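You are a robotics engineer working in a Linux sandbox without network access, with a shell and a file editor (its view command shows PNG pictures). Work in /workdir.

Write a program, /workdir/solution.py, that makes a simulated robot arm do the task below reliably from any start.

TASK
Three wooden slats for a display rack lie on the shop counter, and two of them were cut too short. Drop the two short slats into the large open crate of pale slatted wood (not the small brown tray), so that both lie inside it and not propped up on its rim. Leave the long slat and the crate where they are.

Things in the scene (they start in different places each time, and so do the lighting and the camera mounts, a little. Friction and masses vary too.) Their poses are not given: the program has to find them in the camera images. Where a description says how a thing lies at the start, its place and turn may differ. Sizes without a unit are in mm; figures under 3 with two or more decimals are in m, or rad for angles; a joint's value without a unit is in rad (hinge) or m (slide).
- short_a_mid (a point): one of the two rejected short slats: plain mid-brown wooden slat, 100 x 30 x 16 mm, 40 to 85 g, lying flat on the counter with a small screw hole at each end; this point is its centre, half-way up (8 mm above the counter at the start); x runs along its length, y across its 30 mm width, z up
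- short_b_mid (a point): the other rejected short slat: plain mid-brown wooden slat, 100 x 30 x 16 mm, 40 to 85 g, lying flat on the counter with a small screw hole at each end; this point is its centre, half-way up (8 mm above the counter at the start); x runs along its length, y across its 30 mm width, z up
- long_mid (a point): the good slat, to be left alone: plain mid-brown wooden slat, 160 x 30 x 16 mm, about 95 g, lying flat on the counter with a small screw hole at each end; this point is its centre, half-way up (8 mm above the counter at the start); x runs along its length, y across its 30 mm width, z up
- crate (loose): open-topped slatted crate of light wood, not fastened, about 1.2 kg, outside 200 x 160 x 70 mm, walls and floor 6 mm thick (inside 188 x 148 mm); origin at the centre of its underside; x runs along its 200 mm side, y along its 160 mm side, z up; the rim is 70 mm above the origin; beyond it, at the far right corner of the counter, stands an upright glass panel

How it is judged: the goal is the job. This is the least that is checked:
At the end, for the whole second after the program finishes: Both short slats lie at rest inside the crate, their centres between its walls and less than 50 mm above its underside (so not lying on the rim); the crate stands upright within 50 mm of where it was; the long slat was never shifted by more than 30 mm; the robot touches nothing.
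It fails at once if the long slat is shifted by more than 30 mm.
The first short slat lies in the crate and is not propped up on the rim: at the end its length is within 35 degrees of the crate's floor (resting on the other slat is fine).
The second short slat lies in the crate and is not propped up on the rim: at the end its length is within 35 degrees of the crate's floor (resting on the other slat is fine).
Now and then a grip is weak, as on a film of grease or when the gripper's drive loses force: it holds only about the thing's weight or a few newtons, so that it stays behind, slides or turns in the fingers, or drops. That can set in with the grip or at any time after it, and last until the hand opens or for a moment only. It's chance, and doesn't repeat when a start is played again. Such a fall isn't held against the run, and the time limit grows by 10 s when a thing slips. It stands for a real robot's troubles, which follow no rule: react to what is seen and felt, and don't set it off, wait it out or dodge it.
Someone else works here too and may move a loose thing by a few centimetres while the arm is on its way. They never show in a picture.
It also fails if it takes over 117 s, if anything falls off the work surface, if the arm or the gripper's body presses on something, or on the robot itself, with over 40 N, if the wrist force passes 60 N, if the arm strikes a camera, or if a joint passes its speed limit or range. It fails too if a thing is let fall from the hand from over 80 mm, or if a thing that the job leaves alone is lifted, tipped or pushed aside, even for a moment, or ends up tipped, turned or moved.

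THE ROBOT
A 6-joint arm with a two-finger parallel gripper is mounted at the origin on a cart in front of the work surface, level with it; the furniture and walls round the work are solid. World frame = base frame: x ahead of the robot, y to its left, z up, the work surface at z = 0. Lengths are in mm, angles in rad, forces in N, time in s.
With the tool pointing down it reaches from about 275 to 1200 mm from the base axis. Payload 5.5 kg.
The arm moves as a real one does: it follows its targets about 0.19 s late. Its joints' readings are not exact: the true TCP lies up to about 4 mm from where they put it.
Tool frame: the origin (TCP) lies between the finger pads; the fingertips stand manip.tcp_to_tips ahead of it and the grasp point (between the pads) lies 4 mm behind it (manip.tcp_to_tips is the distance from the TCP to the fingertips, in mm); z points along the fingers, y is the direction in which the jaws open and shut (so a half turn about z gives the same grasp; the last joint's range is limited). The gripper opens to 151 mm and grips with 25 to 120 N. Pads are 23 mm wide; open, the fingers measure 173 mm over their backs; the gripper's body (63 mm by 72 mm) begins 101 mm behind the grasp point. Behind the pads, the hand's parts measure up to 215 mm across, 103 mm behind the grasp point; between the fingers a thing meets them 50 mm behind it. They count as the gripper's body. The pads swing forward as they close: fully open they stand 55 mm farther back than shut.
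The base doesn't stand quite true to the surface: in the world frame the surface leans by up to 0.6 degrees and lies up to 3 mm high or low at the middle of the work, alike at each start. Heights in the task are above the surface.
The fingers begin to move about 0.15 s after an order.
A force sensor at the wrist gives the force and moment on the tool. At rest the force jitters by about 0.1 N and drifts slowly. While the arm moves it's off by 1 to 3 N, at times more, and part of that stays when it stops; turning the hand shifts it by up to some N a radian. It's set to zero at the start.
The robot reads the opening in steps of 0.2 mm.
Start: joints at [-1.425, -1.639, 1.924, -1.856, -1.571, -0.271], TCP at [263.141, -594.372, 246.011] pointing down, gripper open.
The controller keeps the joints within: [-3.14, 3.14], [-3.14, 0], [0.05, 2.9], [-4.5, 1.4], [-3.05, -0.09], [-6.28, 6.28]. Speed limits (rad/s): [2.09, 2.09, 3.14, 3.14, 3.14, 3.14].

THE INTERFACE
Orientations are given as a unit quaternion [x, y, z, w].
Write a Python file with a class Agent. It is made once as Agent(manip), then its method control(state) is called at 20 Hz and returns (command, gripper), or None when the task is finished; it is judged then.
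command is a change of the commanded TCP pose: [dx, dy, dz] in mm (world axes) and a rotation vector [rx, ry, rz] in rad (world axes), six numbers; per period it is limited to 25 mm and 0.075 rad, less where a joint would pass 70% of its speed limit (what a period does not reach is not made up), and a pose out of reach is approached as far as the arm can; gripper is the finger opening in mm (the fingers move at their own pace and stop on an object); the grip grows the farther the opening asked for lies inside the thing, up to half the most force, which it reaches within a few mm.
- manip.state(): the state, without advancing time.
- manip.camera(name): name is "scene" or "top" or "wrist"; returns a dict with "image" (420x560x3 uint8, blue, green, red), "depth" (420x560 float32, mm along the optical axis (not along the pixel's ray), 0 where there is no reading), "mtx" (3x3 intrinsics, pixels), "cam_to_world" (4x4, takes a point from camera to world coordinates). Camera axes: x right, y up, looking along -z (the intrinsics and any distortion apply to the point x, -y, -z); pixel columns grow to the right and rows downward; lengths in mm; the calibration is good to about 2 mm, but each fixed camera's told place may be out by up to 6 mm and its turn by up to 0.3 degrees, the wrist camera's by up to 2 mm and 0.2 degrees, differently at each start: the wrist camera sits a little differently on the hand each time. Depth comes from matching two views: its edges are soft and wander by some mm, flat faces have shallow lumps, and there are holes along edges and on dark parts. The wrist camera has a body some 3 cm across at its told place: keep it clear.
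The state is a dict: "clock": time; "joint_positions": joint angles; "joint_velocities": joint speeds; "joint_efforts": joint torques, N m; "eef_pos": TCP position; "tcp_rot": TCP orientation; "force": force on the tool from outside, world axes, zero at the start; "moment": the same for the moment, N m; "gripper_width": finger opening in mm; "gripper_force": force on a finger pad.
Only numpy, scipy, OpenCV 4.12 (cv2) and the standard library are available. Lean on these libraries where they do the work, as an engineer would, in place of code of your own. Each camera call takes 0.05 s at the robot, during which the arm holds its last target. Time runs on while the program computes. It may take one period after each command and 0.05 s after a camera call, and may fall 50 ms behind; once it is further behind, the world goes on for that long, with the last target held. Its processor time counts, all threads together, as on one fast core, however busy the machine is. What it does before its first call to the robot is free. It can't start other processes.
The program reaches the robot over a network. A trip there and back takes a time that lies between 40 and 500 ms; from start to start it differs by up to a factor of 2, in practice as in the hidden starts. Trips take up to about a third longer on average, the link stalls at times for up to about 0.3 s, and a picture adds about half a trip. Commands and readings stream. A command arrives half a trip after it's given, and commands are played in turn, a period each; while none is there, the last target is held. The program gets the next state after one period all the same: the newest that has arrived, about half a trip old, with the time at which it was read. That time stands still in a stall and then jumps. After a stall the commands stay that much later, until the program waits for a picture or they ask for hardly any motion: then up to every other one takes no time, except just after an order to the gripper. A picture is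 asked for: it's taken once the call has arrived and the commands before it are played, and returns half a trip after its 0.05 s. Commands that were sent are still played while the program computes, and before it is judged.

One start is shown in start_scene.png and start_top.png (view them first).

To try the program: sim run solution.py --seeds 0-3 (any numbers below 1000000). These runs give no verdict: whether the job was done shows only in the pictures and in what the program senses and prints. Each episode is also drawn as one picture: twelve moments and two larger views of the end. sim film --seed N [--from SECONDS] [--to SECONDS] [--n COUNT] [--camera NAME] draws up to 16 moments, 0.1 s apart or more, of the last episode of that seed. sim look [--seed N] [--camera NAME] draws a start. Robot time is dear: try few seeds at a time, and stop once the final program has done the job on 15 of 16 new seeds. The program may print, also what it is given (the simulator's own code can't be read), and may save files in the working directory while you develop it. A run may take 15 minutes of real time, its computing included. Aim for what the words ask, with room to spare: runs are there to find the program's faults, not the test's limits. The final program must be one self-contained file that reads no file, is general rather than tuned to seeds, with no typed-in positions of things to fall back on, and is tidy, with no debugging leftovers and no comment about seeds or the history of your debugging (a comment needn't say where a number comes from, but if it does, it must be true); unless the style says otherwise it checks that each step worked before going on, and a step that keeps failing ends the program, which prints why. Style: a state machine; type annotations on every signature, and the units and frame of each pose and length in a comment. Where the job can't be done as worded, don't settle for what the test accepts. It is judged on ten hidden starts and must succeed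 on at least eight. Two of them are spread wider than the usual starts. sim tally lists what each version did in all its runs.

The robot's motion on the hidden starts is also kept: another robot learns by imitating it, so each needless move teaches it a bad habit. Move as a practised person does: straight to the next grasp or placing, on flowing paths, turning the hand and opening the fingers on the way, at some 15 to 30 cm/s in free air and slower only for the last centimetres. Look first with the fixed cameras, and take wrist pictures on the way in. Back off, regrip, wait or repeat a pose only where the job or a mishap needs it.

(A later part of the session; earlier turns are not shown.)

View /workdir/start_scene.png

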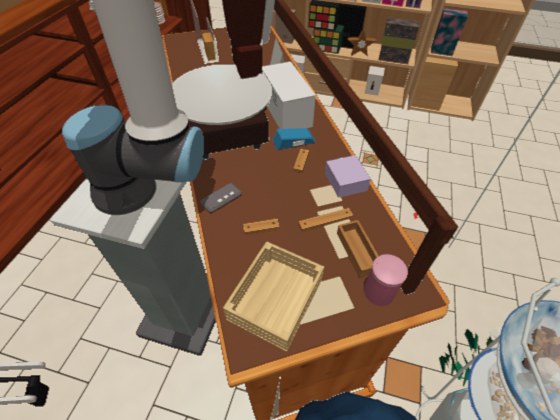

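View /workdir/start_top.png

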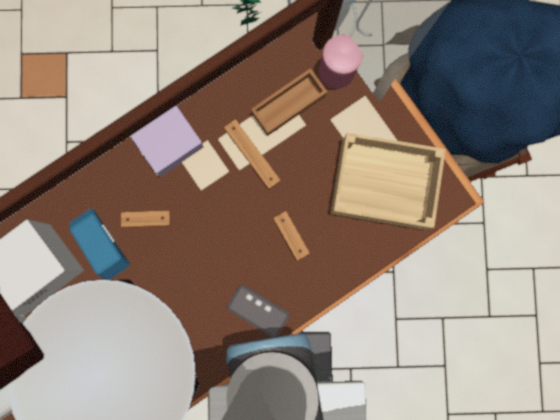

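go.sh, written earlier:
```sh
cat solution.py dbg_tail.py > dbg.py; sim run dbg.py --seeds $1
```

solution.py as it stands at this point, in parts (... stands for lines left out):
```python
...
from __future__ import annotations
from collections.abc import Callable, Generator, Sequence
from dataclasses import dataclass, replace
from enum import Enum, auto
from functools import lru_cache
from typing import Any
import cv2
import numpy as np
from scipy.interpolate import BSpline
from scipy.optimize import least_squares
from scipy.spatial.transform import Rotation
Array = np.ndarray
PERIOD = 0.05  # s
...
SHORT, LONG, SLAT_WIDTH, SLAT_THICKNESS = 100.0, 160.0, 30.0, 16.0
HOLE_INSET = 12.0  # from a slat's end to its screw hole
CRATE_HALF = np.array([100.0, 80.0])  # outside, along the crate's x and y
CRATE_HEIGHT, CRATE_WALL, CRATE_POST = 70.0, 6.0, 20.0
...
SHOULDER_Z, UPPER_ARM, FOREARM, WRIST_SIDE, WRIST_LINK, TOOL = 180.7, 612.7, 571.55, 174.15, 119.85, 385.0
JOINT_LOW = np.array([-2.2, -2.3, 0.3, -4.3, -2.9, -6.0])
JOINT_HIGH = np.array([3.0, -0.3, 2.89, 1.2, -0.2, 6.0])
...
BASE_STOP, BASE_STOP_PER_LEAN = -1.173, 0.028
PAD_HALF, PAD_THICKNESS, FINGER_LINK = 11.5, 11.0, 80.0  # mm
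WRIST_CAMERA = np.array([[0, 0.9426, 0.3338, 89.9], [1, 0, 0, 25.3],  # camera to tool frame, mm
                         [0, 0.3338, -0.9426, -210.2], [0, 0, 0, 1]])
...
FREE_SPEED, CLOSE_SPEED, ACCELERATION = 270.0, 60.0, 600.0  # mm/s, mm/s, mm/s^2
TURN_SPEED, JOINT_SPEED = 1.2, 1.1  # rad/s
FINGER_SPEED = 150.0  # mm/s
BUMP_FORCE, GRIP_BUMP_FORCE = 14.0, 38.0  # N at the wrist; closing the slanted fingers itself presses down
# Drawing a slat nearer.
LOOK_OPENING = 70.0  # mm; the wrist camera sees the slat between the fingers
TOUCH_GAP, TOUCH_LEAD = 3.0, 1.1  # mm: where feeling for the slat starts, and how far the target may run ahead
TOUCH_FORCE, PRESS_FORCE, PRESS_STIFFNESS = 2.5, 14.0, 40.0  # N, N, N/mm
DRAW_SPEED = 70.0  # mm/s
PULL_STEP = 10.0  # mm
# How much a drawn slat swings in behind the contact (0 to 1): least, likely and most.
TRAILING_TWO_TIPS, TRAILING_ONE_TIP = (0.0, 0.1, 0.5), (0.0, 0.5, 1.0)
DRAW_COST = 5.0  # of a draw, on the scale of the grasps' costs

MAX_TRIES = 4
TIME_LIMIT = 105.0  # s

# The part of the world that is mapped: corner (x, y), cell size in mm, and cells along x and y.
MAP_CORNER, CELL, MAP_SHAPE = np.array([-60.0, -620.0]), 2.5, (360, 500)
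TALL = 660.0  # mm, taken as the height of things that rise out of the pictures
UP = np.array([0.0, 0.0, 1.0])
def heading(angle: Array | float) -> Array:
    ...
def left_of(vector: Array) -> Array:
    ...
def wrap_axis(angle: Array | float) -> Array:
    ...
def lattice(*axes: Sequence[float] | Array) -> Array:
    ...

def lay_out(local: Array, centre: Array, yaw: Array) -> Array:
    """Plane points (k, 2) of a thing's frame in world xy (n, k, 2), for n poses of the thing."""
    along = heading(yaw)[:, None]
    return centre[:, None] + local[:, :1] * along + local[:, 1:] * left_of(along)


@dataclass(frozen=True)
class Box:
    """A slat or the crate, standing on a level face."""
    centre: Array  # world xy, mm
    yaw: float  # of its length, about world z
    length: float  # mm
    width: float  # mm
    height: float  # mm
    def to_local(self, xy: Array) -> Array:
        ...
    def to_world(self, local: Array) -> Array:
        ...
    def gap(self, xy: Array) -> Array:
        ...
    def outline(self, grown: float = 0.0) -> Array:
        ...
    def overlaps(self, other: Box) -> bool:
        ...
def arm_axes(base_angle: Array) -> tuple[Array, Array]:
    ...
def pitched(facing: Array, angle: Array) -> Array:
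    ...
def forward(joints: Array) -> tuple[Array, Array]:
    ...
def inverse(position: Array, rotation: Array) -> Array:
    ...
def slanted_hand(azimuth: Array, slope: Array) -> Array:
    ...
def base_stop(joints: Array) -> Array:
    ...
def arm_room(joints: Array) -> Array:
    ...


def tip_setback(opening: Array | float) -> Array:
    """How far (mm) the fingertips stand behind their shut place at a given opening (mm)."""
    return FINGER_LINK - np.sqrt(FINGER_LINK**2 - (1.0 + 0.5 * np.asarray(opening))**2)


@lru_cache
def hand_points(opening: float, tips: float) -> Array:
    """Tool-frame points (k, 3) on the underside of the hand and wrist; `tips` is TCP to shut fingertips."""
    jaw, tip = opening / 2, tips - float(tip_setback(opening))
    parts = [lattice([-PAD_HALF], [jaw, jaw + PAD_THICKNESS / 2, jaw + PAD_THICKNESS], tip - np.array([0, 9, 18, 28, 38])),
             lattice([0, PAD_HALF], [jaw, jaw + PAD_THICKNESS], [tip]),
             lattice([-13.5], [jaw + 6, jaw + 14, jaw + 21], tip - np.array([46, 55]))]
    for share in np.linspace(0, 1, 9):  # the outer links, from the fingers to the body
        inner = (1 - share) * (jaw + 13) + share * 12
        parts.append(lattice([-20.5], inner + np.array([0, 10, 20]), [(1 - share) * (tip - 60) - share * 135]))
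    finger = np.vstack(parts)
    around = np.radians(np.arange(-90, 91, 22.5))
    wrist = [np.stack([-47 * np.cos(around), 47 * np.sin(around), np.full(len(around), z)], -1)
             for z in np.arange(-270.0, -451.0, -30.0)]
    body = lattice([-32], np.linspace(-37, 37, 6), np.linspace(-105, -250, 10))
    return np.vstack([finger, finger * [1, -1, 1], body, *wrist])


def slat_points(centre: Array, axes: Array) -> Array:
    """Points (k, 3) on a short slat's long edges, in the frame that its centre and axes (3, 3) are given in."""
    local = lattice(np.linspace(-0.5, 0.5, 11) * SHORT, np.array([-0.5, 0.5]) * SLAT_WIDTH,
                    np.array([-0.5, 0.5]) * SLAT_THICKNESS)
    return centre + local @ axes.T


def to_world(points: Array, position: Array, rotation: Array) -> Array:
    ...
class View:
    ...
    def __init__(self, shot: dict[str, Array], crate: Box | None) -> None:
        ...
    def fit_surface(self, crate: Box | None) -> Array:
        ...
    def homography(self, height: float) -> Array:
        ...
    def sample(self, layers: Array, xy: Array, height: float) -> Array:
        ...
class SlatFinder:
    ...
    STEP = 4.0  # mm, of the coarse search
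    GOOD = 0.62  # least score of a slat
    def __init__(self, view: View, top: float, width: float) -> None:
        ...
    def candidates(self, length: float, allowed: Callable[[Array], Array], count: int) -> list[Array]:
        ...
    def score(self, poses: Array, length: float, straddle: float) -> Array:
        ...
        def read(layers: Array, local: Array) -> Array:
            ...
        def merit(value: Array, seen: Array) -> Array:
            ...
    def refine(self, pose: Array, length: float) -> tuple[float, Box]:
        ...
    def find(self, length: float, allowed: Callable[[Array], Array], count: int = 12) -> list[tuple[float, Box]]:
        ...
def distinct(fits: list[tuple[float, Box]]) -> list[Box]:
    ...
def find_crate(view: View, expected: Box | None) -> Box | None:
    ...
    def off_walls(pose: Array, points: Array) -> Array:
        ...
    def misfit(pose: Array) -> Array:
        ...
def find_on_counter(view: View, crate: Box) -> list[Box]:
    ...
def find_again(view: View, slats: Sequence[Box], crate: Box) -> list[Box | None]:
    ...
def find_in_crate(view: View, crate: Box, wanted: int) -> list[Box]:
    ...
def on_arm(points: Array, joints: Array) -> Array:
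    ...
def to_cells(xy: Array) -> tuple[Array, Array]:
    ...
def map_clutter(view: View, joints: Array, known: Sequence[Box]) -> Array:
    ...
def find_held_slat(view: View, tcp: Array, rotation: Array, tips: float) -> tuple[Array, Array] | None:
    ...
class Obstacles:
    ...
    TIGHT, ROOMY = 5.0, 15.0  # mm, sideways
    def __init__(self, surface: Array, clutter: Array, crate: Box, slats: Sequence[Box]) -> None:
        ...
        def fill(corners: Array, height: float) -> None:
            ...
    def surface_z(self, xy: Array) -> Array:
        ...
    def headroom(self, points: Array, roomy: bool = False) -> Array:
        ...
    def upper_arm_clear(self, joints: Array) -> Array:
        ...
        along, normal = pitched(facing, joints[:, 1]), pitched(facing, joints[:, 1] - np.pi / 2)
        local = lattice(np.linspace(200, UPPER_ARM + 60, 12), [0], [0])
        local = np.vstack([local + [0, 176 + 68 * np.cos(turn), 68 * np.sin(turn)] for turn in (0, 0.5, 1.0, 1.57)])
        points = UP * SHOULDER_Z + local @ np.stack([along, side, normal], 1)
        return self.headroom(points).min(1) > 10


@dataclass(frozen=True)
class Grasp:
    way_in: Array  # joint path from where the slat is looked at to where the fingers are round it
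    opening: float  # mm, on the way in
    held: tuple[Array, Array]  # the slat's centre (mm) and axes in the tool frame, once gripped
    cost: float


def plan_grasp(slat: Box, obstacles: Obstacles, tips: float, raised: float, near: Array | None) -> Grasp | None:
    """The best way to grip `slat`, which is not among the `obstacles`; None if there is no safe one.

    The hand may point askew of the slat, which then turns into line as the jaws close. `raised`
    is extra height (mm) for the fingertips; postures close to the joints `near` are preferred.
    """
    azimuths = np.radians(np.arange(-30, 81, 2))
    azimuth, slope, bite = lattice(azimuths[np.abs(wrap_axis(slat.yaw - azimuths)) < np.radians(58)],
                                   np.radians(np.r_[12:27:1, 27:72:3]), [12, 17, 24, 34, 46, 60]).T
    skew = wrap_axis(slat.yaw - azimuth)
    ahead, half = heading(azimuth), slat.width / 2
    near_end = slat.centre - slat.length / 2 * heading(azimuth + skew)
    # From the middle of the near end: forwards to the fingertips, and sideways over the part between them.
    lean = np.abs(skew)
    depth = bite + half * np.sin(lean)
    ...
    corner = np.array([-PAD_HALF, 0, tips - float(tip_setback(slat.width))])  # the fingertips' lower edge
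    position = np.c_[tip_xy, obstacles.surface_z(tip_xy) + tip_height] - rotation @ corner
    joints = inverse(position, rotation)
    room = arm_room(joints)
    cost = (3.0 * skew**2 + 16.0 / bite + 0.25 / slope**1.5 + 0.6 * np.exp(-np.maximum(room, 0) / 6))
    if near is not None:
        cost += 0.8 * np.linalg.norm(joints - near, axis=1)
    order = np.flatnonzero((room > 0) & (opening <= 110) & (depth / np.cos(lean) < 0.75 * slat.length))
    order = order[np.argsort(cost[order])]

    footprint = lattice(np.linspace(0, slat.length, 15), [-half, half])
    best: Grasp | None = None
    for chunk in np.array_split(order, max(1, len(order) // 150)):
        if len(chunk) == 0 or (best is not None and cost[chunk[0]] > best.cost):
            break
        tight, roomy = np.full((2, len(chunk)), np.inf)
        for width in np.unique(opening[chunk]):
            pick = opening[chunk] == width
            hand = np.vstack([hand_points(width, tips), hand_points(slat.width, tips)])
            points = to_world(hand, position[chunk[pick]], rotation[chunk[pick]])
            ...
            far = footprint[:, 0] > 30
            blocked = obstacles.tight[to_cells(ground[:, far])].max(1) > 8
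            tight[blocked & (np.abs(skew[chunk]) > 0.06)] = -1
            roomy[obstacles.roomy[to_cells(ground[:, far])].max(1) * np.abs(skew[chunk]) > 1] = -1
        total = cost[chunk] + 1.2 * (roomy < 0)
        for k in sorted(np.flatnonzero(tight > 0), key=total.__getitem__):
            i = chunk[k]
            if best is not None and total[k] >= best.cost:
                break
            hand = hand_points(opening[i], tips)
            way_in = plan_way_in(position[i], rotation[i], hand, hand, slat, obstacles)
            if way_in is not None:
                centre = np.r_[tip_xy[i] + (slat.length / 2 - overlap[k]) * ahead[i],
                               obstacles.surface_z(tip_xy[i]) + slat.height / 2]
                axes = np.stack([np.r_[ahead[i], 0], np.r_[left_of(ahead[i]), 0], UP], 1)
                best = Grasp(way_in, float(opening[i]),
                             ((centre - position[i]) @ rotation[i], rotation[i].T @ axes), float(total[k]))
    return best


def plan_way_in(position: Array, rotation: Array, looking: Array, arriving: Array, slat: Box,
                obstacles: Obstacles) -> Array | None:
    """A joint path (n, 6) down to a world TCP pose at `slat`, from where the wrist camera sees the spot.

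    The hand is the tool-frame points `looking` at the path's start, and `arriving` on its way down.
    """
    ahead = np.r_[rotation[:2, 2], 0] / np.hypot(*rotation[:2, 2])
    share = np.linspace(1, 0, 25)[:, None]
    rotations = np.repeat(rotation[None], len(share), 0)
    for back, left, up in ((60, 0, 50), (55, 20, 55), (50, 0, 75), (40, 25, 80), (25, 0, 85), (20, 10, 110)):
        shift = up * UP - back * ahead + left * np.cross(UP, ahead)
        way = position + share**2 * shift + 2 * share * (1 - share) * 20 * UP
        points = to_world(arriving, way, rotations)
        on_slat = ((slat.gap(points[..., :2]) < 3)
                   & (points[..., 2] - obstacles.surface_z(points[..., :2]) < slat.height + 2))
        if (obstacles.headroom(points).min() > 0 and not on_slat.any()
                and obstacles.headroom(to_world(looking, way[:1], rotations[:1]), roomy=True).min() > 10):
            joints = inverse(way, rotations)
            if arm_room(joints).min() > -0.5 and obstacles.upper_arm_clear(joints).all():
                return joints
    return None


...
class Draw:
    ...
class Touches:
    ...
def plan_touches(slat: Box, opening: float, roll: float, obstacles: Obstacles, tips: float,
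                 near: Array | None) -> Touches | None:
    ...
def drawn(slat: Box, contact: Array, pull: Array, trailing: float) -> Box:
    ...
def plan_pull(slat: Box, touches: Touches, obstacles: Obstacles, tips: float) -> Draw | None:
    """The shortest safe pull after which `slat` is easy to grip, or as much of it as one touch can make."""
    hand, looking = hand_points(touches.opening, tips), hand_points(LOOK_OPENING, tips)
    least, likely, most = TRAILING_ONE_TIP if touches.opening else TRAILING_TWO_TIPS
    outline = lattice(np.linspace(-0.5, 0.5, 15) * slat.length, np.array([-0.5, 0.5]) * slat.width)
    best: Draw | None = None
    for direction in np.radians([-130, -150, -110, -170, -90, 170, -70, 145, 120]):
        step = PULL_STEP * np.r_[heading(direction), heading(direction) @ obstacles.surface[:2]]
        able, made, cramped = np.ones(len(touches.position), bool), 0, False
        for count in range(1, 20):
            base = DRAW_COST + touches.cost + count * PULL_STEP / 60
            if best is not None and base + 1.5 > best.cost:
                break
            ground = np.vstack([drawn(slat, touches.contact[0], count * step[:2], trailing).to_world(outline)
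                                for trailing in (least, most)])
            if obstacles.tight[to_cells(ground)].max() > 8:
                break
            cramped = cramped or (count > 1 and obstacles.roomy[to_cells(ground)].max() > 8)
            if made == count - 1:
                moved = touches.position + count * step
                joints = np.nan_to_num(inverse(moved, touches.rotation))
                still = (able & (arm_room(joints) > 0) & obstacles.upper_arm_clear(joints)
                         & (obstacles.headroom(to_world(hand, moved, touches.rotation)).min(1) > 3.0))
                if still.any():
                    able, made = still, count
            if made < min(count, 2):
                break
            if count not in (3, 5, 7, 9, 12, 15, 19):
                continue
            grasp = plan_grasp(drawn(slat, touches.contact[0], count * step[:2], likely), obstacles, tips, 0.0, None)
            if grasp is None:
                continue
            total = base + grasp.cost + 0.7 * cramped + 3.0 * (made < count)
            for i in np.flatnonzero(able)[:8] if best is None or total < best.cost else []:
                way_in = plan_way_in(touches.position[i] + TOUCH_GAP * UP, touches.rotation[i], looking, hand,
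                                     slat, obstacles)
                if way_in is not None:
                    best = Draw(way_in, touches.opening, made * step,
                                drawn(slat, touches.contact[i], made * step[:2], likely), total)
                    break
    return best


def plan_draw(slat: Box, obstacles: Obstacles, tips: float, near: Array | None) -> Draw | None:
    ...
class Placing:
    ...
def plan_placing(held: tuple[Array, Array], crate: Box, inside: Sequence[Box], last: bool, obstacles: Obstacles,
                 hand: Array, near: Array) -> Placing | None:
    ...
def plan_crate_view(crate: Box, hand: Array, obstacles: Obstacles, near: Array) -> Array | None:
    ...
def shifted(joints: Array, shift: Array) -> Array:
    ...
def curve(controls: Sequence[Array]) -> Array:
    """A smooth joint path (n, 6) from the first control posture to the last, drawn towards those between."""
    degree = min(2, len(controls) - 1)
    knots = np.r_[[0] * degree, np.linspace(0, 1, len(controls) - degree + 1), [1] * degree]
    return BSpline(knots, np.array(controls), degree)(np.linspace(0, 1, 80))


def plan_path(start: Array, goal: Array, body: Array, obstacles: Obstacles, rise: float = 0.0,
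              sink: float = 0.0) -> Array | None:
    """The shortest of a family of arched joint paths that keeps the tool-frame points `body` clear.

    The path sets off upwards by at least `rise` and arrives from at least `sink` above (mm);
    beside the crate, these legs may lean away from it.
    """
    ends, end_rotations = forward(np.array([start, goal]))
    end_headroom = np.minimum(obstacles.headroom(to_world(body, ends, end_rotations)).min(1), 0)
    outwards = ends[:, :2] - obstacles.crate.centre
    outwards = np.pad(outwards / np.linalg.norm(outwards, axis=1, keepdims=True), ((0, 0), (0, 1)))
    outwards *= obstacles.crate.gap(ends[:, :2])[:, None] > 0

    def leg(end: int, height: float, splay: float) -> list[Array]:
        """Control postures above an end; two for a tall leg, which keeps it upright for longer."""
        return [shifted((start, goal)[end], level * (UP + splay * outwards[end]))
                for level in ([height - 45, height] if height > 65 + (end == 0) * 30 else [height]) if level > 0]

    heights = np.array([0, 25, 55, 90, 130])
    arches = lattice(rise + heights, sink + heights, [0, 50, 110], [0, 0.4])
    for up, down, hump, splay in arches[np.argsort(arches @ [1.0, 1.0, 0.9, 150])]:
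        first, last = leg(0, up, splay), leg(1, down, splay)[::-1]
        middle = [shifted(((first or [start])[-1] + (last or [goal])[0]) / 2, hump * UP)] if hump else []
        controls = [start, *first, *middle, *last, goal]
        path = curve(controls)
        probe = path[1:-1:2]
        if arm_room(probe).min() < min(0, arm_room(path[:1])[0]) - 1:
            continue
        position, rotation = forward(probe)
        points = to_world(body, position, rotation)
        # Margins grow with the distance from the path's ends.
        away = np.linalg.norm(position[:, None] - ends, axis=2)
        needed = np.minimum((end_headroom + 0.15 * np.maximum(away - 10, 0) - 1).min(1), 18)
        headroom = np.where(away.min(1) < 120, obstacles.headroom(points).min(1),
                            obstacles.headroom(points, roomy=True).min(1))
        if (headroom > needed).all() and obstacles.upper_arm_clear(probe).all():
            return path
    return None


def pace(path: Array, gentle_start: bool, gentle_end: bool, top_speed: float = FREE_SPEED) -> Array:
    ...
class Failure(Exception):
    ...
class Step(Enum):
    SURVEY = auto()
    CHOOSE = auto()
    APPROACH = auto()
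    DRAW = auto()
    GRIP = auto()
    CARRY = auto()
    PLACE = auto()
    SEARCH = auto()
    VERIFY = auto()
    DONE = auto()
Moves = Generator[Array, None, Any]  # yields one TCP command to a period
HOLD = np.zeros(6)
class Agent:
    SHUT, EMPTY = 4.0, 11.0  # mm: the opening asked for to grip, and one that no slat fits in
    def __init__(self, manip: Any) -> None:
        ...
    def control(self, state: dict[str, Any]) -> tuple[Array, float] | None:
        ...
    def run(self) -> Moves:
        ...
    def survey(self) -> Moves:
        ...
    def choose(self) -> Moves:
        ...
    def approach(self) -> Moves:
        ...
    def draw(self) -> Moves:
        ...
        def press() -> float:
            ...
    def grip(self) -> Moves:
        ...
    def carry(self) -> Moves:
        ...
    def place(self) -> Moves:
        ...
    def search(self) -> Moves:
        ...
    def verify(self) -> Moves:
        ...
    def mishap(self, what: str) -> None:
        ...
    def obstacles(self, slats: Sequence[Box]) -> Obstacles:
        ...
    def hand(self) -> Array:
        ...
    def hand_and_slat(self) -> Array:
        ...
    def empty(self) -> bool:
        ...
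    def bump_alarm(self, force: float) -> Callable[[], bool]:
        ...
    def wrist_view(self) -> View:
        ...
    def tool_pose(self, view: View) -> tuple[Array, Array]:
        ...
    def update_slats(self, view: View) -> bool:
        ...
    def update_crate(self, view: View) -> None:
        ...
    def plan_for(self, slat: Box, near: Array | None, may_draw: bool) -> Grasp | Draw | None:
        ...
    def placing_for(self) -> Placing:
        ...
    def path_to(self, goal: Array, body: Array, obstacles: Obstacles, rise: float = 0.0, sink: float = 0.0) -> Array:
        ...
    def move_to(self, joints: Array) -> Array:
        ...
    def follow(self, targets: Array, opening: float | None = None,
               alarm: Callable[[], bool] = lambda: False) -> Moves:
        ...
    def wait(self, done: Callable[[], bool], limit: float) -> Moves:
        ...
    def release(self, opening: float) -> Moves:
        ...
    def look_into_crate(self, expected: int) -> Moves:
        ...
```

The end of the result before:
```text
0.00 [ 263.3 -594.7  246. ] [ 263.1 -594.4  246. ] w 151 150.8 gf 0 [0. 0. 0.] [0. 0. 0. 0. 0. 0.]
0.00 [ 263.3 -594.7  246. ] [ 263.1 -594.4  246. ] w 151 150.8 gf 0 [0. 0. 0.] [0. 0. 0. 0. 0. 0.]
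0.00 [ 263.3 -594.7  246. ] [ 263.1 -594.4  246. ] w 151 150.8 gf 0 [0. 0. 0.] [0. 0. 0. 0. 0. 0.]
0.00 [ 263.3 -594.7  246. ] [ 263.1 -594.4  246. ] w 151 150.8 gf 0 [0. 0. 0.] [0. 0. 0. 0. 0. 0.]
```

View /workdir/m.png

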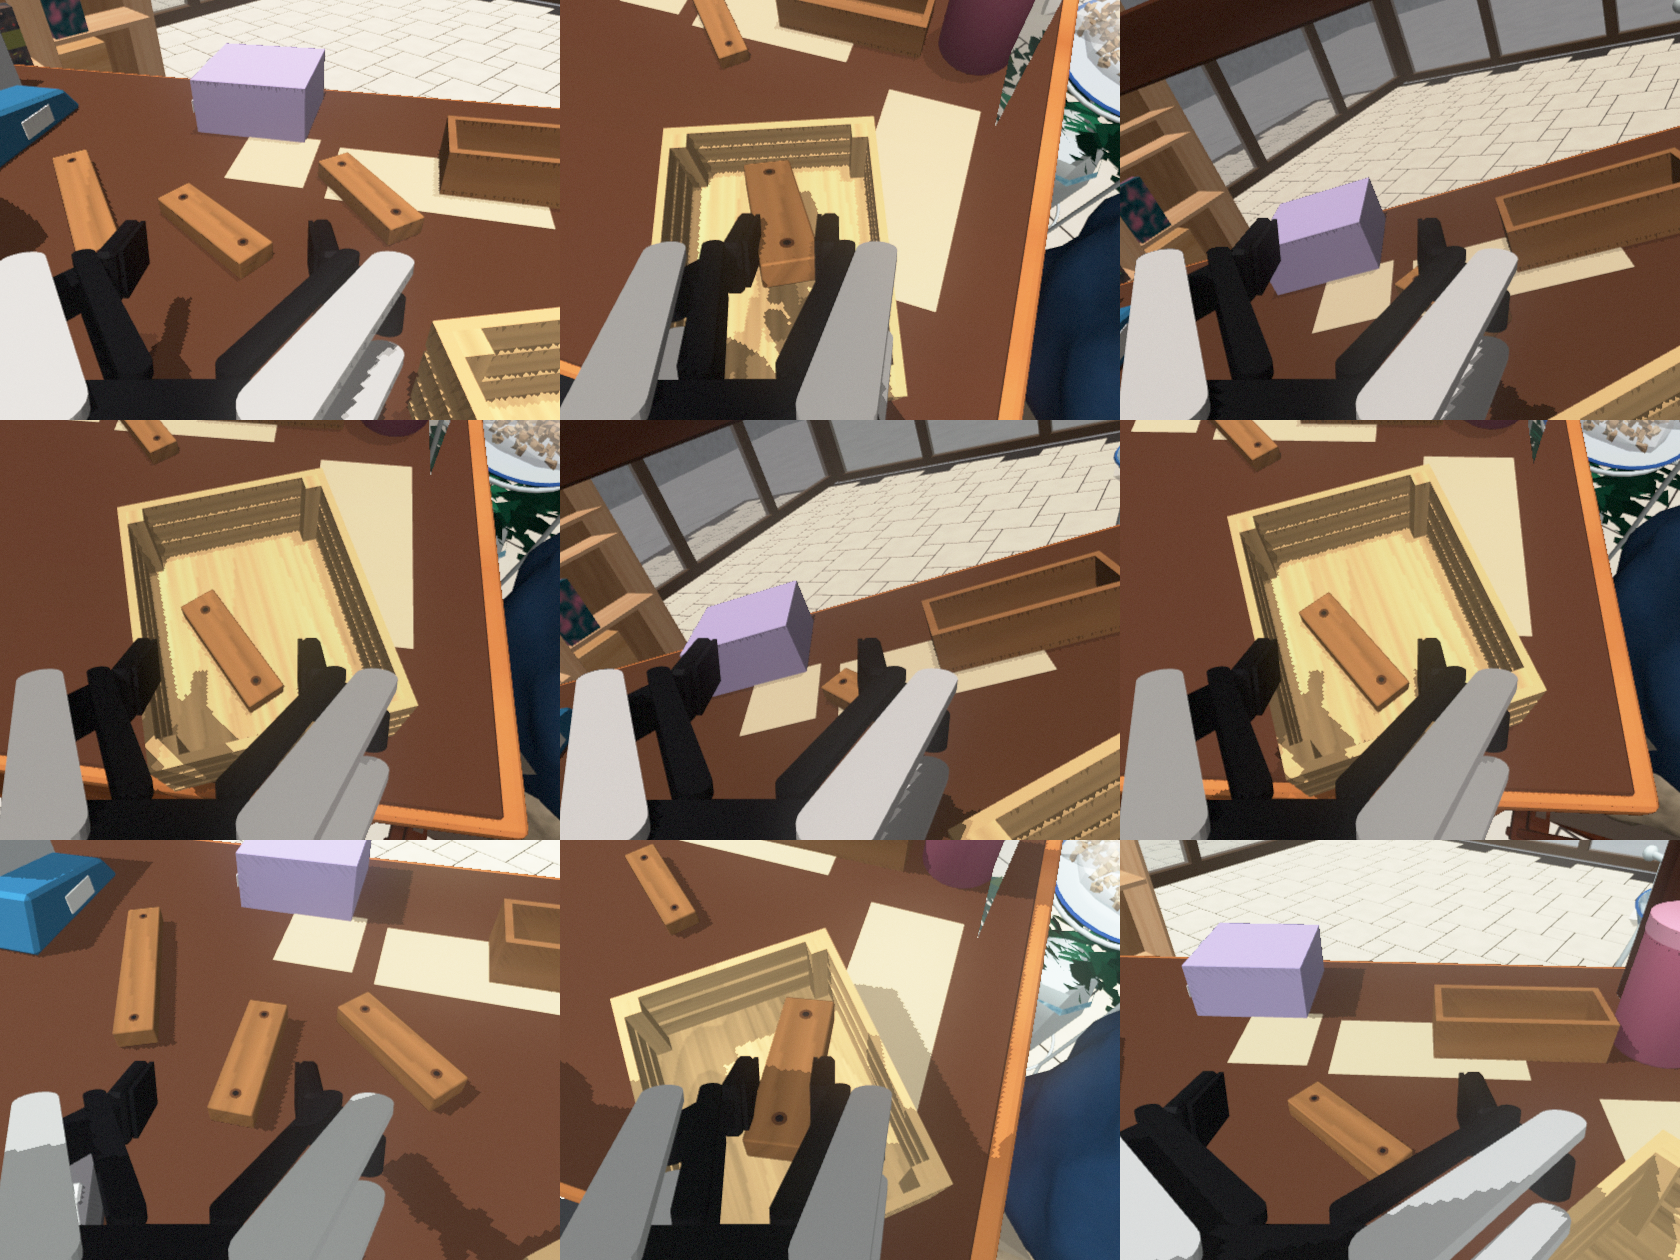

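```bash
cd /workdir; cat > replay.py <<'E'
import pickle,sys
from solution import *
np.set_printoptions(precision=2,suppress=True,linewidth=200)
def replay(f):
    log,pics=pickle.load(open(f,'rb'))
    class M:
        tcp_to_tips=14.;i=-1
        def camera(s,n): s.i+=1;assert pics[s.i][0]==n;return pics[s.i][1]
        def state(s): return pics[s.i][2]
    a=Agent(M())
    for st,q,w in log:
        if a.control(st) is None: break
    return a
E
python3 - <<'E'
from replay import *
a=replay('data/r2511582354.pkl');pl=a.placing_for();o=a.obstacles([]);h=a.hand_and_slat();print(a.crate,a.joints,pl.lookout,forward(pl.lookout)[0])
P=curve([a.joints,shifted(a.joints,100*UP),shifted(a.joints,145*UP),shifted(pl.lookout,25*UP),pl.lookout])[::4];H=o.headroom(to_world(h,*forward(P)))
print(arm_room(P).round(),H.min(1).round(),h[H[1].argmin()],o.upper_arm_clear(P)*1,forward(P)[0].round(),sep='\n')
E
```

```text
Stopped in CARRY: there is no free path for the arm.
Box(centre=array([ 502.08, -218.89]), yaw=1.2635634858064433, length=np.float64(200.0), width=np.float64(160.0), height=70.0) [-1.18 -1.51  2.87 -2.52 -0.48 -2.03] [-1.26 -1.75  2.33 -1.7  -0.96 -2.28] [[ 479.11 -200.39  133.89]]
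[ 3.  2.  1.  1.  0.  0.  0.  0.  0.  1.  3.  4.  6.  9. 12. 14. 16. 18. 19. 19.]
[ -0.   4.  28.  50.  69.  84.  95. 103. 110. 110. 109. 113.  99.  76.  66.  54.  46.  92.  87.  81.]
[ -32.     37.   -137.22]
[1 1 1 1 1 1 1 1 1 1 1 1 1 1 1 1 1 1 1 1]
[[ 551.   15.   22.]
 [ 554.    9.   48.]
 [ 555.    6.   72.]
 [ 554.    7.   94.]
 [ 554.    8.  113.]
 [ 553.   10.  128.]
 [ 552.   11.  140.]
 [ 552.   11.  147.]
 [ 551.    7.  153.]
 [ 550.   -2.  157.]
 [ 547.  -15.  160.]
 [ 542.  -33.  162.]
 [ 536.  -55.  163.]
 [ 527.  -84.  163.]
 [ 516. -115.  161.]
 [ 505. -141.  159.]
 [ 496. -163.  155.]
 [ 489. -180.  151.]
 [ 483. -192.  146.]
 [ 480. -199.  139.]]
```

```bash
cd /workdir; python3 - <<'E'
s=open('solution.py').read()
def rep(a,b):
    global s
    assert s.count(a)>=1,a
    s=s.replace(a,b)
a=s.index('def plan_way_in');b=s.index('@dataclass(frozen=True)\nclass Draw')
s=s[:a]+'''def plan_way_in(position: Array, rotation: Array, looking: float, arriving: float, slat: Box,
                obstacles: Obstacles, tips: float) -> Array | None:
    """A joint path (n, 6) down to a world TCP pose at `slat`, from where the wrist camera sees the slat.

    The fingers' opening (mm) is `looking` at the path's start, and `arriving` on the way down.
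    """
    azimuth, slope = np.arctan2(rotation[1, 2], rotation[0, 2]), np.arcsin(-rotation[2, 2])
    ahead = np.r_[heading(azimuth), 0]
    back, left, up, dip = lattice([25, 60, 90], [-20, 0, 25], [50, 75, 105], [0, 0.15, 0.3]).T
    starts = position + np.outer(up, UP) - np.outer(back, ahead) + np.outer(left, np.cross(UP, ahead))
    start_rotations = slanted_hand(np.full(len(dip), azimuth), slope + dip)
    face = slat.to_world(lattice(np.linspace(-0.5, 0.5, 7) * slat.length, np.array([-0.5, 0, 0.5]) * slat.width))
    face = np.c_[face, obstacles.surface_z(face) + slat.height]
    seen = in_sight((face - starts[:, None]) @ start_rotations, looking, tips).mean(1)
    clear = obstacles.headroom(to_world(hand_points(looking, tips), starts, start_rotations), roomy=True).min(1) > 10
    usable = np.flatnonzero(clear & (seen > 0.6) & (arm_room(inverse(starts, start_rotations)) > 0))
    cost = up + 0.4 * np.abs(back - 60) + 0.5 * np.abs(left) + 150 * dip + 200 * np.maximum(0.92 - seen, 0)
    share = np.linspace(1, 0, 25)[:, None]
    for i in usable[np.argsort(cost[usable])][:8]:
        way = position + share**2 * (starts[i] - position) + 2 * share * (1 - share) * 20 * UP
        turn = Rotation.from_matrix(start_rotations[i] @ rotation.T).as_rotvec()
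        rotations = Rotation.from_rotvec(share**2 * turn).as_matrix() @ rotation
        points = to_world(hand_points(arriving, tips), way, rotations)
        on_slat = ((slat.gap(points[..., :2]) < 3)
                   & (points[..., 2] - obstacles.surface_z(points[..., :2]) < slat.height + 2))
        if obstacles.headroom(points).min() > 0 and not on_slat.any():
            joints = inverse(way, rotations)
            if arm_room(joints).min() > -0.5 and obstacles.upper_arm_clear(joints).all():
                return joints
    return None


'''+s[b:]
rep('''def slat_points(''','''def in_sight(points: Array, opening: float, tips: float) -> Array:
    """Which tool-frame points (..., 3) the wrist camera sees past the hand."""
    jaw, tip = opening / 2, tips - float(tip_setback(opening))
    rays = points - WRIST_CAMERA[:3, 3]
    local = rays @ WRIST_CAMERA[:3, :3]
    seen = (np.abs(local[..., :2]) < -local[..., 2:] * [0.58, 0.44]).all(-1)
    for x in (20.5, PAD_HALF, 0, -PAD_HALF):
        share = (x - WRIST_CAMERA[0, 3]) / np.minimum(rays[..., 0], -1e-3)
        _, y, z = np.moveaxis(WRIST_CAMERA[:3, 3] + share[..., None] * rays, -1, 0)
        inner = np.interp(z, [-121, -120, tip - 42, tip - 30], [0, 8, jaw + 5, jaw])
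        outer = np.interp(z, [-135, tip - 60, tip - 40], [34, jaw + 33, jaw + PAD_THICKNESS])
        seen &= ~((share < 1) & (z < tip - 55 * (x > PAD_HALF)) & (np.abs(y) >= inner) & (np.abs(y) < outer))
    return seen


def slat_points(''')
rep('''            hand = hand_points(opening[i], tips)
            way_in = plan_way_in(position[i], rotation[i], hand, hand, slat, obstacles)''','''            way_in = plan_way_in(position[i], rotation[i], opening[i], opening[i], slat, obstacles, tips)''')
rep('''touches.rotation[i], looking, hand,
                                     slat, obstacles)''','''touches.rotation[i], LOOK_OPENING,
                                     touches.opening, slat, obstacles, tips)''')
rep("hand, looking = hand_points(touches.opening, tips), hand_points(LOOK_OPENING, tips)","hand = hand_points(touches.opening, tips)")
a=s.index("    def leg(");b=s.index("    heights = np.array([0, 25")
s=s[:a]+'''    @lru_cache
    def leg(end: int, height: float, splay: float) -> list[Array]:
        """Control postures along a straight line up from one end."""
        return [shifted((start, goal)[end], level * (UP + splay * outwards[end]))
                for level in [*np.arange(20, height - 34, 25), height] if level > 0]

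'''+s[b:]
rep("(np.linspace(0, 1, 80))","(np.linspace(0, 1, 120))")
open('solution.py','w').write(s)
E
export OMP_NUM_THREADS=1 OPENBLAS_NUM_THREADS=1; python3 t2.py | cut -c1-400; bash go.sh 46; bash go.sh 70
```

```text
0.06471715499999997
Counter({'both': 100, 'unreach1': 34, 'unreach2': 5, 'place': 1}) {'grasp': (np.float64(0.01), 0.08), 'p1': (np.float64(0.01), 0.09), 'p2': (np.float64(0.0), 0.07), 'place': (np.float64(0.02), 0.03), 'p3': (np.float64(0.0), 0.02), 'p4': (np.float64(0.0), 0.0), 'draw': (np.float64(0.5), 2.72)}
seed 46: ran (16.37 s, 2.98 s of it while the program computed)
  peaks (forces smoothed over 0.04 s; joint_speed as a share of its limit): {'wrist_N': 15.0, 'joint_speed': 0.4}
  printed:
    1.38 approach [ 263. -595.  246.] az -150 e 90 room 60 w 150.846 gf 0 [([505.0, 110.0], 91), ([615.0, 57.0], 74)] in []    
    6.24 grip [506.  90.  22.] az 48 e 18 room 4 w 79.97999999999999 gf 0 [([506.0, 114.0], 91), ([616.0, 60.0], 74)] in []  long [448.  201.8  75. ]  cost 4.8
    7.05 carry [506.  90.  22.] az 48 e 18 room 4 w 29.573999999999998 gf 55 [([506.0, 114.0], 91), ([616.0, 60.0], 74)] in []    
    9.68 place [ 502. -233.  148.] az 50 e 48 room 14 w 29.201999999999998 gf 57 [([616.0, 60.0], 74)] in [] held [-1. -7. 34.] [ 0.31 -0.18  0.93] plan [-3.  0. 23.]   
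    11.28 verify [ 470. -210.   70.] az 50 e 40 room 41 w 43.524 gf 0 [([616.0, 60.0], 74)] in [([480.0, -185.0], 61, 22.0)]  long [448.  201.8  75. ]  
    Stopped in VERIFY: 1 of 2 slats in the crate; no safe grasp at (616, 60) mm, because the scale keeps the base from turning that way.
    data/r2681367798.pkl
seed 46 drawn, picture: /workdir/pics/film_19_46.png
1 run
seed 70: ran (35.99 s, 3.52 s of it while the program computed)
  peaks (forces smoothed over 0.04 s; joint_speed as a share of its limit): {'wrist_N': 18.54, 'joint_speed': 0.36}; upsets: ['short_a was moved 34 mm at 5.1 s']
  printed:
    1.94 approach [ 263. -595.  246.] az -137 e 90 room 60 w 150.846 gf 0 [([466.0, 94.0], 36), ([583.0, 30.0], 82)] in []    
    6.99 grip [452.  80.  22.] az 50 e 30 room 19 w 60.078 gf 0 [([467.0, 87.0], 36), ([549.0, 27.0], 82)] in []  long [460.3 227.6  57. ]  cost 1.7
    8.02 carry [452.  80.  22.] az 50 e 30 room 19 w 30.317999999999998 gf 30 [([467.0, 87.0], 36), ([549.0, 27.0], 82)] in []    
    11.12 place [ 505. -261.  134.] az 50 e 48 room 17 w 28.086 gf 55 [([549.0, 27.0], 82)] in [] held [-3.  2. 19.] [0.51 0.15 0.85] plan [-2.  0. 20.]   
    12.88 approach [ 503. -241.   59.] az 60 e 48 room 5 w 43.151999999999994 gf 0 [([549.0, 27.0], 82)] in [([509.0, -233.0], 51, 22.0)]    
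    18.97 draw [524.  14.  47.] az 39 e 21 room 26 w 50.03399999999999 gf 0 [([549.0, 27.0], 82)] in [([509.0, -233.0], 51, 22.0)]  long [460.3 227.6  57. ] pull [-49.   9.  -0.] cost 8.6
    23.88 approach [474.  23.  43.] az 39 e 21 room 14 w 50.03399999999999 gf 2 [([511.0, 32.0], 63)] in [([509.0, -233.0], 51, 22.0)]    
    26.57 grip [524.  27.  23.] az 40 e 25 room 12 w 69.93599999999999 gf 0 [([516.0, 25.0], 52)] in [([509.0, -233.0], 51, 22.0)]  long [460.  228.   56.6]  cost 1.9
    27.87 carry [524.  27.  23.] az 40 e 25 room 12 w 27.342 gf 53 [([516.0, 25.0], 52)] in [([509.0, -233.0], 51, 22.0)]    
    30.48 place [ 487. -191.  130.] az 50 e 48 room 14 w 26.970000000000002 gf 60 [] in [([509.0, -233.0], 51, 22.0)] held [-15.  -3.  -5.] [ 0.44 -0.02  0.9 ] plan [-14.  -0.  -3.]   
    32.33 verify [ 496. -192.   65.] az 50 e 48 room 11 w 35.897999999999996 gf 0 [] in [([509.0, -233.0], 51, 22.0), ([485.0, -201.0], 51, 22.0)]  long [460.  228.   56.6]  
    Done: both short slats lie in the crate.
    data/r2707630284.pkl
seed 70 drawn, picture: /workdir/pics/film_20_70.png
1 run
```

```bash
cd /workdir; sed -i 's/(0.0, 0.1, 0.5), (0.0, 0.5, 1.0)/(0.0, 0.1, 0.5), (0.4, 0.9, 1.2)/' solution.py; export OMP_NUM_THREADS=1 OPENBLAS_NUM_THREADS=1; python3 -m cProfile -s cumtime t2.py | grep -E 'Counter|solution.py' | cut -c1-300| head -24
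```

```text
Counter({'both': 98, 'unreach1': 37, 'unreach2': 3, 'p3': 1, 'place': 1}) {'grasp': (np.float64(0.02), 0.12), 'p1': (np.float64(0.02), 0.12), 'p2': (np.float64(0.0), 0.03), 'place': (np.float64(0.02), 0.03), 'p3': (np.float64(0.01), 0.24), 'p4': (np.float64(0.0), 0.0), 'draw': (np.float64(0.54), 3.5
      159    0.006    0.000   85.493    0.538 solution.py:810(plan_draw)
      135    0.364    0.003   79.825    0.591 solution.py:767(plan_pull)
     3777    6.854    0.002   73.216    0.019 solution.py:606(plan_grasp)
   104497    8.254    0.000   27.821    0.000 solution.py:583(headroom)
    24925    5.518    0.000   22.327    0.001 solution.py:190(arm_room)
   171689   14.898    0.000   20.067    0.000 solution.py:503(to_cells)
     3665    1.235    0.000   17.852    0.005 solution.py:673(plan_way_in)
    21591    2.736    0.000    9.888    0.000 solution.py:159(inverse)
     1217    0.181    0.000    9.067    0.007 solution.py:901(plan_path)
    60650    7.867    0.000    7.895    0.000 solution.py:253(to_world)
    17358    0.770    0.000    7.399    0.000 solution.py:117(gap)
    49503    0.190    0.000    6.058    0.000 solution.py:134(arm_axes)
      236    0.335    0.001    5.668    0.024 solution.py:830(plan_placing)
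      289    0.263    0.001    5.662    0.020 solution.py:725(plan_touches)
   281830    4.055    0.000    5.361    0.000 solution.py:73(heading)
   100406    3.331    0.000    4.570    0.000 solution.py:93(lay_out)
     8065    0.074    0.000    3.995    0.000 solution.py:178(slanted_hand)
     2242    0.057    0.000    3.479    0.002 solution.py:561(__init__)
    10170    0.464    0.000    2.950    0.000 solution.py:588(upper_arm_clear)
    96765    2.845    0.000    2.845    0.000 solution.py:140(pitched)
     6726    0.009    0.000    2.516    0.000 solution.py:575(<genexpr>)
    55501    0.213    0.000    2.511    0.000 solution.py:88(lattice)
   372370    0.790    0.000    2.389    0.000 solution.py:78(left_of)
```

```bash
cd /workdir; python3 - <<'E'
s=open('solution.py').read()
def rep(a,b):
    global s
    assert s.count(a)>=1,a
    s=s.replace(a,b)
rep("tips: float, raised: float, near: Array | None) -> Grasp | None:","tips: float, raised: float, near: Array | None,\n               ceiling: float = np.inf, coarse: bool = False) -> Grasp | None:")
rep("postures close to the joints `near` are preferred.\n","postures close to the joints `near` are preferred.\n    Grasps that cost more than `ceiling` are passed over; a `coarse` search is quicker.\n")
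rep("np.arange(-30, 81, 2))\n","np.arange(-30, 81, 3 if coarse else 2))\n")
rep("np.radians(np.r_[12:27:1, 27:72:3]), [12, 17, 24, 34, 46, 60]).T","np.radians(np.r_[12:27:1, 27:72:3][::1 + coarse]),\n                                   [12, 24, 46] if coarse else [12, 17, 24, 34, 46, 60]).T")
rep("np.flatnonzero((room > 0) & (opening <= 110) & (depth","np.flatnonzero((room > 0) & (cost < ceiling) & (opening <= 110)\n                           & (depth")
rep('''            grasp = plan_grasp(drawn(slat, touches.contact[0], count * step[:2], likely), obstacles, tips, 0.0, None)
            if grasp is None:
                continue
            total = base + grasp.cost + 0.7 * cramped + 3.0 * (made < count)
''','''            base += 0.7 * cramped + 3.0 * (made < count)
            ceiling = DRAW_COST if best is None else min(DRAW_COST, best.cost - base - 0.2)
            if ceiling < 1.0:
                continue
            grasp = plan_grasp(drawn(slat, touches.contact[0], count * step[:2], likely), obstacles, tips, 0.0, None,
                               ceiling, coarse=True)
            if grasp is None:
                continue
            total = base + grasp.cost
''')
rep("    footprint = lattice(np.linspace(0, slat.length, 15), [-half, half])\n    best: Grasp | None = None\n","    footprint = lattice(np.linspace(0, slat.length, 15), [-half, half])\n    best: Grasp | None = None\n    ways_left = 6 if coarse else 30\n")
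rep('''            if best is not None and total[k] >= best.cost:
                break
''','''            if best is not None and total[k] >= best.cost:
                break
            if ways_left == 0:
                return best
            ways_left -= 1
''')
open('solution.py','w').write(s)
E
export OMP_NUM_THREADS=1 OPENBLAS_NUM_THREADS=1; python3 t2.py | cut -c1-400; bash go.sh 1000-1005 2>&1 | cut -c1-230
```

```text
0.06264082400000004
Counter({'both': 99, 'unreach1': 35, 'unreach2': 5, 'place': 1}) {'grasp': (np.float64(0.01), 0.08), 'p1': (np.float64(0.01), 0.1), 'p2': (np.float64(0.0), 0.03), 'place': (np.float64(0.02), 0.03), 'p3': (np.float64(0.0), 0.02), 'p4': (np.float64(0.0), 0.0), 'draw': (np.float64(0.18), 1.3)}
seed 1000: stopped at 7.45 s: the arm or the gripper's body pressed on something with over 40 N (7.45 s, 0.53 s of it while the program computed)
  peaks (forces smoothed over 0.04 s; joint_speed as a share of its limit): {'wrist_N': 46.16, 'joint_speed': 0.33}; upsets: ['short_a was moved 30 mm at 4.3 s']
  printed:
    1.48 approach [ 263. -595.  246.] az -153 e 90 room 60 w 150.846 gf 0 [([436.0, 188.0], 43), ([552.0, 154.0], 82)] in []    
    6.2 s: the hand bumps into something.
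    6.20 approach [397. 182.  31.] az 64 e 22 room 7 w 60.078 gf 0 [([426.0, 213.0], 42), ([552.0, 151.0], 79)] in []    
seed 1001: ran (26.47 s, 1.97 s of it while the program computed)
  peaks (forces smoothed over 0.04 s; joint_speed as a share of its limit): {'wrist_N': 13.94, 'joint_speed': 0.37}; upsets: ['short_a was moved 31 mm at 4.6 s']
  printed:
    1.67 approach [ 263. -595.  246.] az -149 e 90 room 60 w 150.846 gf 0 [([565.0, 62.0], 39), ([465.0, 41.0], 106)] in []    
    5.4 s: seen from close by, the slat is out of safe reach.
    6.02 approach [464. -17.  69.] az 38 e 25 room 46 w 60.078 gf 0 [([485.0, 70.0], 105), ([569.0, 66.0], 37)] in []    
    8.92 grip [490.  66.  21.] az 52 e 22 room 7 w 109.926 gf 0 [([485.0, 71.0], 105), ([568.0, 67.0], 37)] in []  long [473.6 221.7 112. ]  cost 6.2
    10.07 carry [490.  66.  21.] az 52 e 22 room 7 w 27.528 gf 59 [([485.0, 71.0], 105), ([568.0, 67.0], 37)] in []    
    12.71 place [ 518. -221.  129.] az 50 e 40 room 20 w 27.528 gf 59 [([568.0, 67.0], 37)] in [] held [ 1. -2. 35.] [ 0.39 -0.11  0.92] plan [-11.  -0.   1.]   
    14.32 approach [ 481. -229.   73.] az 60 e 48 room 12 w 39.245999999999995 gf 0 [([568.0, 67.0], 37)] in [([491.0, -207.0], 67, 22.0)]    
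    17.89 grip [537.  51.  21.] az 40 e 20 room 5 w 60.078 gf 0 [([570.0, 70.0], 31)] in [([491.0, -207.0], 67, 22.0)]  long [477.  227.3 118.6]  cost 3.2
    18.73 carry [537.  51.  21.] az 40 e 20 room 5 w 27.9 gf 45 [([570.0, 70.0], 31)] in [([491.0, -207.0], 67, 22.0)]    
    21.53 place [ 511. -260.  144.] az 60 e 40 room 16 w 26.784 gf 60 [] in [([492.0, -208.0], 77, 22.0)] held [ 1.  5. 36.] [0.37 0.06 0.93] plan [ 3.  0. 39.]   
    23.22 verify [ 536. -219.   67.] az 50 e 40 room 12 w 31.992 gf 0 [] in [([492.0, -208.0], 77, 22.0), ([558.0, -201.0], 46, 22.0)]  long [477.  227.3 118.6]  
    Done: both short slats lie in the crate.
    data/r2919685347.pkl
seed 1002: ran (21.97 s, 1.06 s of it while the program computed)
  peaks (forces smoothed over 0.04 s; joint_speed as a share of its limit): {'wrist_N': 19.09, 'joint_speed': 0.39}
  printed:
    1.60 approach [ 263. -595.  246.] az -126 e 90 room 60 w 150.846 gf 0 [([472.0, -90.0], 22), ([456.0, 76.0], 36)] in []    
    6.03 grip [447. -93.  23.] az 24 e 51 room 21 w 60.078 gf 0 [([470.0, -84.0], 23), ([455.0, 83.0], 36)] in []  long [559.2  57.3  38.9]  cost 1.3
    6.88 carry [447. -93.  23.] az 24 e 51 room 21 w 26.226 gf 61 [([470.0, -84.0], 23), ([455.0, 83.0], 36)] in []    
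    8.93 place [ 485. -222.  121.] az 40 e 55 room 11 w 26.04 gf 61 [([455.0, 83.0], 36)] in [] held [ 8.  1. 23.] [0.78 0.02 0.63] plan [11.  0. 25.]   
    10.48 approach [ 511. -205.   59.] az 50 e 48 room 6 w 41.478 gf 0 [([455.0, 83.0], 36)] in [([527.0, -189.0], 49, 22.0)]    
    13.75 grip [442.  76.  21.] az 50 e 33 room 17 w 60.078 gf 0 [([457.0, 82.0], 35)] in [([527.0, -189.0], 49, 22.0)]  long [560.   54.7  38.6]  cost 1.7
    14.59 carry [442.  76.  21.] az 50 e 33 room 17 w 28.086 gf 51 [([457.0, 82.0], 35)] in [([527.0, -189.0], 49, 22.0)]    
    17.42 place [ 524. -248.  131.] az 40 e 48 room 16 w 27.528 gf 57 [] in [([527.0, -189.0], 49, 22.0)] held [-4.  2. 17.] [0.55 0.11 0.83] plan [-2.  0. 19.]   
    18.93 verify [ 536. -236.   73.] az 50 e 40 room 15 w 32.55 gf 0 [] in [([527.0, -189.0], 49, 22.0), ([544.0, -230.0], 43, 22.0)]  long [560.   54.7  38.6]  
    Done: both short slats lie in the crate.
    data/r2915938944.pkl
seed 1003: ran (24.9 s, 1.01 s of it while the program computed)
  peaks (forces smoothed over 0.04 s; joint_speed as a share of its limit): {'wrist_N': 20.21, 'joint_speed': 0.43}; upsets: ['short_a was moved 34 mm at 4.5 s']
  printed:
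    1.91 approach [ 263. -595.  246.] az -127 e 90 room 60 w 150.846 gf 0 [([491.0, 31.0], 67), ([574.0, 42.0], 63)] in []    
    6.72 grip [471.  39.  22.] az 54 e 27 room 13 w 60.078 gf 0 [([477.0, 57.0], 66), ([575.0, 37.0], 62)] in []  long [493.2 178.2  55.6]  cost 1.7
    7.67 carry [471.  39.  22.] az 54 e 27 room 13 w 27.156 gf 60 [([477.0, 57.0], 66), ([575.0, 37.0], 62)] in []    
    10.51 place [ 570. -221.  130.] az 30 e 40 room 13 w 26.970000000000002 gf 60 [([575.0, 37.0], 62)] in [] held [-4. -0. 19.] [ 0.47 -0.02  0.88] plan [-2.  0. 21.]   
    12.13 approach [ 581. -222.   70.] az 30 e 40 room 9 w 42.035999999999994 gf 0 [([575.0, 37.0], 62)] in [([591.0, -216.0], 31, 22.0)]    
    15.76 grip [556.   5.  20.] az 32 e 16 room 3 w 69.93599999999999 gf 0 [([574.0, 37.0], 63)] in [([591.0, -216.0], 31, 22.0)]  long [492.4 176.9  56. ]  cost 6.2
    16.77 carry [556.   5.  20.] az 32 e 16 room 3 w 29.387999999999998 gf 58 [([574.0, 37.0], 63)] in [([591.0, -216.0], 31, 22.0)]    
    19.48 place [ 553. -187.  147.] az 30 e 40 room 15 w 29.387999999999998 gf 57 [] in [([591.0, -216.0], 31, 22.0)] held [ -1. -10.  38.] [ 0.29 -0.28  0.92] plan [ 0. -0. 37.]   
    21.48 verify [ 568. -182.   79.] az 20 e 40 room 9 w 37.013999999999996 gf 0 [] in [([591.0, -216.0], 31, 22.0), ([592.0, -162.0], 37, 22.0)]  long [492.4 176.9  56. ]  
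    Done: both short slats lie in the crate.
    data/r2917308545.pkl
seed 1004: ran (25.8 s, 1.0 s of it while the program computed)
  peaks (forces smoothed over 0.04 s; joint_speed as a share of its limit): {'wrist_N': 20.78, 'joint_speed': 0.36}; upsets: ['short_a was moved 32 mm at 4.6 s']
  printed:
    1.87 approach [ 263. -595.  246.] az -178 e 90 room 60 w 150.846 gf 0 [([455.0, 48.0], 42), ([448.0, 202.0], 65)] in []    
    6.56 grip [421.  39.  25.] az 46 e 39 room 16 w 60.078 gf 0 [([427.0, 41.0], 41), ([451.0, 203.0], 66)] in []  long [579.5  88.   89.5]  cost 1.1
    7.53 carry [421.  39.  25.] az 46 e 39 room 16 w 26.784 gf 51 [([427.0, 41.0], 41), ([451.0, 203.0], 66)] in []    
    10.50 place [ 499. -243.  134.] az 20 e 55 room 15 w 25.854 gf 60 [([451.0, 203.0], 66)] in [] held [-9.  1. 10.] [0.63 0.1  0.77] plan [-6.  0. 11.]   
    12.20 approach [ 513. -232.   57.] az 30 e 55 room 4 w 37.572 gf 0 [([451.0, 203.0], 66)] in [([513.0, -233.0], 24, 22.0)]    
    16.19 grip [436. 168.  21.] az 58 e 19 room 5 w 60.078 gf 0 [([451.0, 203.0], 66)] in [([513.0, -233.0], 24, 22.0)]  long [579.5  87.3  89.5]  cost 4.2
    17.13 carry [436. 168.  21.] az 58 e 19 room 5 w 29.016000000000002 gf 36 [([451.0, 203.0], 66)] in [([513.0, -233.0], 24, 22.0)]    
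    20.39 place [ 482. -202.  156.] az 20 e 48 room 43 w 26.970000000000002 gf 59 [] in [([513.0, -233.0], 24, 22.0)] held [-0. -5. 37.] [ 0.35 -0.15  0.93] plan [ 3. -0. 40.]   
    22.40 verify [ 500. -196.   78.] az 10 e 48 room 31 w 33.294 gf 0 [] in [([513.0, -233.0], 24, 22.0), ([523.0, -187.0], 20, 22.0)]  long [579.5  87.3  89.5]  
    Done: both short slats lie in the crate.
    data/r2921140727.pkl
seed 1005: ran (64.43 s, 5.17 s of it while the program computed)
  peaks (forces smoothed over 0.04 s; joint_speed as a share of its limit): {'wrist_N': 28.58, 'joint_speed': 0.43}
  printed:
    1.84 approach [ 263. -595.  246.] az -131 e 90 room 60 w 150.846 gf 0 [([527.0, -19.0], 76), ([511.0, 255.0], 78)] in []    
    7.21 draw [518. -50.  42.] az 30 e 27 room 20 w 0.0 gf 0 [([534.0, -12.0], 76), ([519.0, 262.0], 78)] in []  long [447.5  79.2  76.9] pull [-104.  -60.   -1.] cost 10.2
    13.40 approach [ 414. -110.   36.] az 30 e 27 room 46 w 0.0 gf 0 [([432.0, -73.0], 72), ([519.0, 262.0], 78)] in []    
    15.2 s: the slat is not where it was.
    15.19 search [ 412. -118.   76.] az 62 e 39 room 38 w 69.93599999999999 gf 0 [([432.0, -73.0], 72), ([519.0, 262.0], 78)] in []    
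    18.73 approach [ 528. -265.  130.] az 55 e 45 room 9 w 69.93599999999999 gf 0 [([527.0, -19.0], 76), ([510.0, 255.0], 78)] in []    
    22.93 draw [517. -53.  41.] az 31 e 21 room 36 w 0.0 gf 0 [([535.0, -14.0], 76), ([510.0, 255.0], 78)] in []  long [447.9  78.6  76.6] pull [-104.  -60.   -0.] cost 10.4
    25.67 approach [ 413. -113.   41.] az 31 e 21 room 66 w 0.0 gf 0 [([433.0, -75.0], 72), ([510.0, 255.0], 78)] in []    
    27.6 s: the slat is not where it was.
    27.65 search [ 413. -119.   76.] az 62 e 39 room 38 w 69.93599999999999 gf 0 [([433.0, -75.0], 72), ([510.0, 255.0], 78)] in []    
    30.96 approach [ 530. -267.  130.] az 55 e 45 room 8 w 69.93599999999999 gf 0 [([527.0, -19.0], 76), ([511.0, 255.0], 78)] in []    
    35.29 draw [517. -53.  41.] az 31 e 21 room 36 w 0.0 gf 0 [([534.0, -14.0], 76), ([511.0, 255.0], 78)] in []  long [447.3  78.3  76. ] pull [-104.  -60.   -0.] cost 10.4
    38.02 approach [ 413. -113.   41.] az 31 e 21 room 66 w 0.0 gf 0 [([433.0, -74.0], 72), ([511.0, 255.0], 78)] in []    
    39.9 s: the slat is not where it was.
    39.86 search [ 412. -119.   76.] az 62 e 39 room 38 w 69.93599999999999 gf 0 [([433.0, -74.0], 72), ([511.0, 255.0], 78)] in []    
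    43.10 approach [ 529. -268.  130.] az 55 e 45 room 9 w 69.93599999999999 gf 0 [([526.0, -19.0], 76), ([510.0, 255.0], 78)] in []    
    47.33 draw [508. -57.  40.] az 26 e 15 room 10 w 0.0 gf 0 [([534.0, -14.0], 76), ([510.0, 255.0], 78)] in []  long [446.9  77.8  76. ] pull [-69. -12.  -0.] cost 10.0
    52.77 approach [439. -70.  35.] az 26 e 15 room 3 w -0.0 gf 7 [([468.0, -27.0], 72), ([510.0, 255.0], 78)] in []    
    55.72 grip [459. -55.  25.] az 54 e 27 room 40 w 60.078 gf 0 [([466.0, -24.0], 76), ([510.0, 255.0], 78)] in []  long [447.   78.9  77. ]  cost 2.4
    56.71 carry [459. -55.  25.] az 54 e 27 room 40 w 29.201999999999998 gf 57 [([466.0, -24.0], 76), ([510.0, 255.0], 78)] in []    
    59.23 place [ 542. -244.  145.] az 30 e 48 room 12 w 28.83 gf 57 [([510.0, 255.0], 78)] in [] held [ 1. -6. 33.] [ 0.44 -0.21  0.87] plan [ 4.  0. 33.]   
    61.14 verify [ 559. -233.   72.] az 20 e 48 room 4 w 44.64 gf 0 [([510.0, 255.0], 78)] in [([579.0, -219.0], 33, 22.0)]  long [447.   78.9  77. ]  
    Stopped in VERIFY: 1 of 2 slats in the crate; no safe grasp at (510, 255) mm, because the scale keeps the base from turning that way.
    data/r2955172978.pkl
seed 1000 drawn, picture: /workdir/pics/film_26_1000.png
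seed 1001 drawn, picture: /workdir/pics/film_26_1001.png
seed 1002 drawn, picture: /workdir/pics/film_26_1002.png
seed 1003 drawn, picture: /workdir/pics/film_26_1003.png
seed 1004 drawn, picture: /workdir/pics/film_26_1004.png
seed 1005 drawn, picture: /workdir/pics/film_26_1005.png
6 run
```

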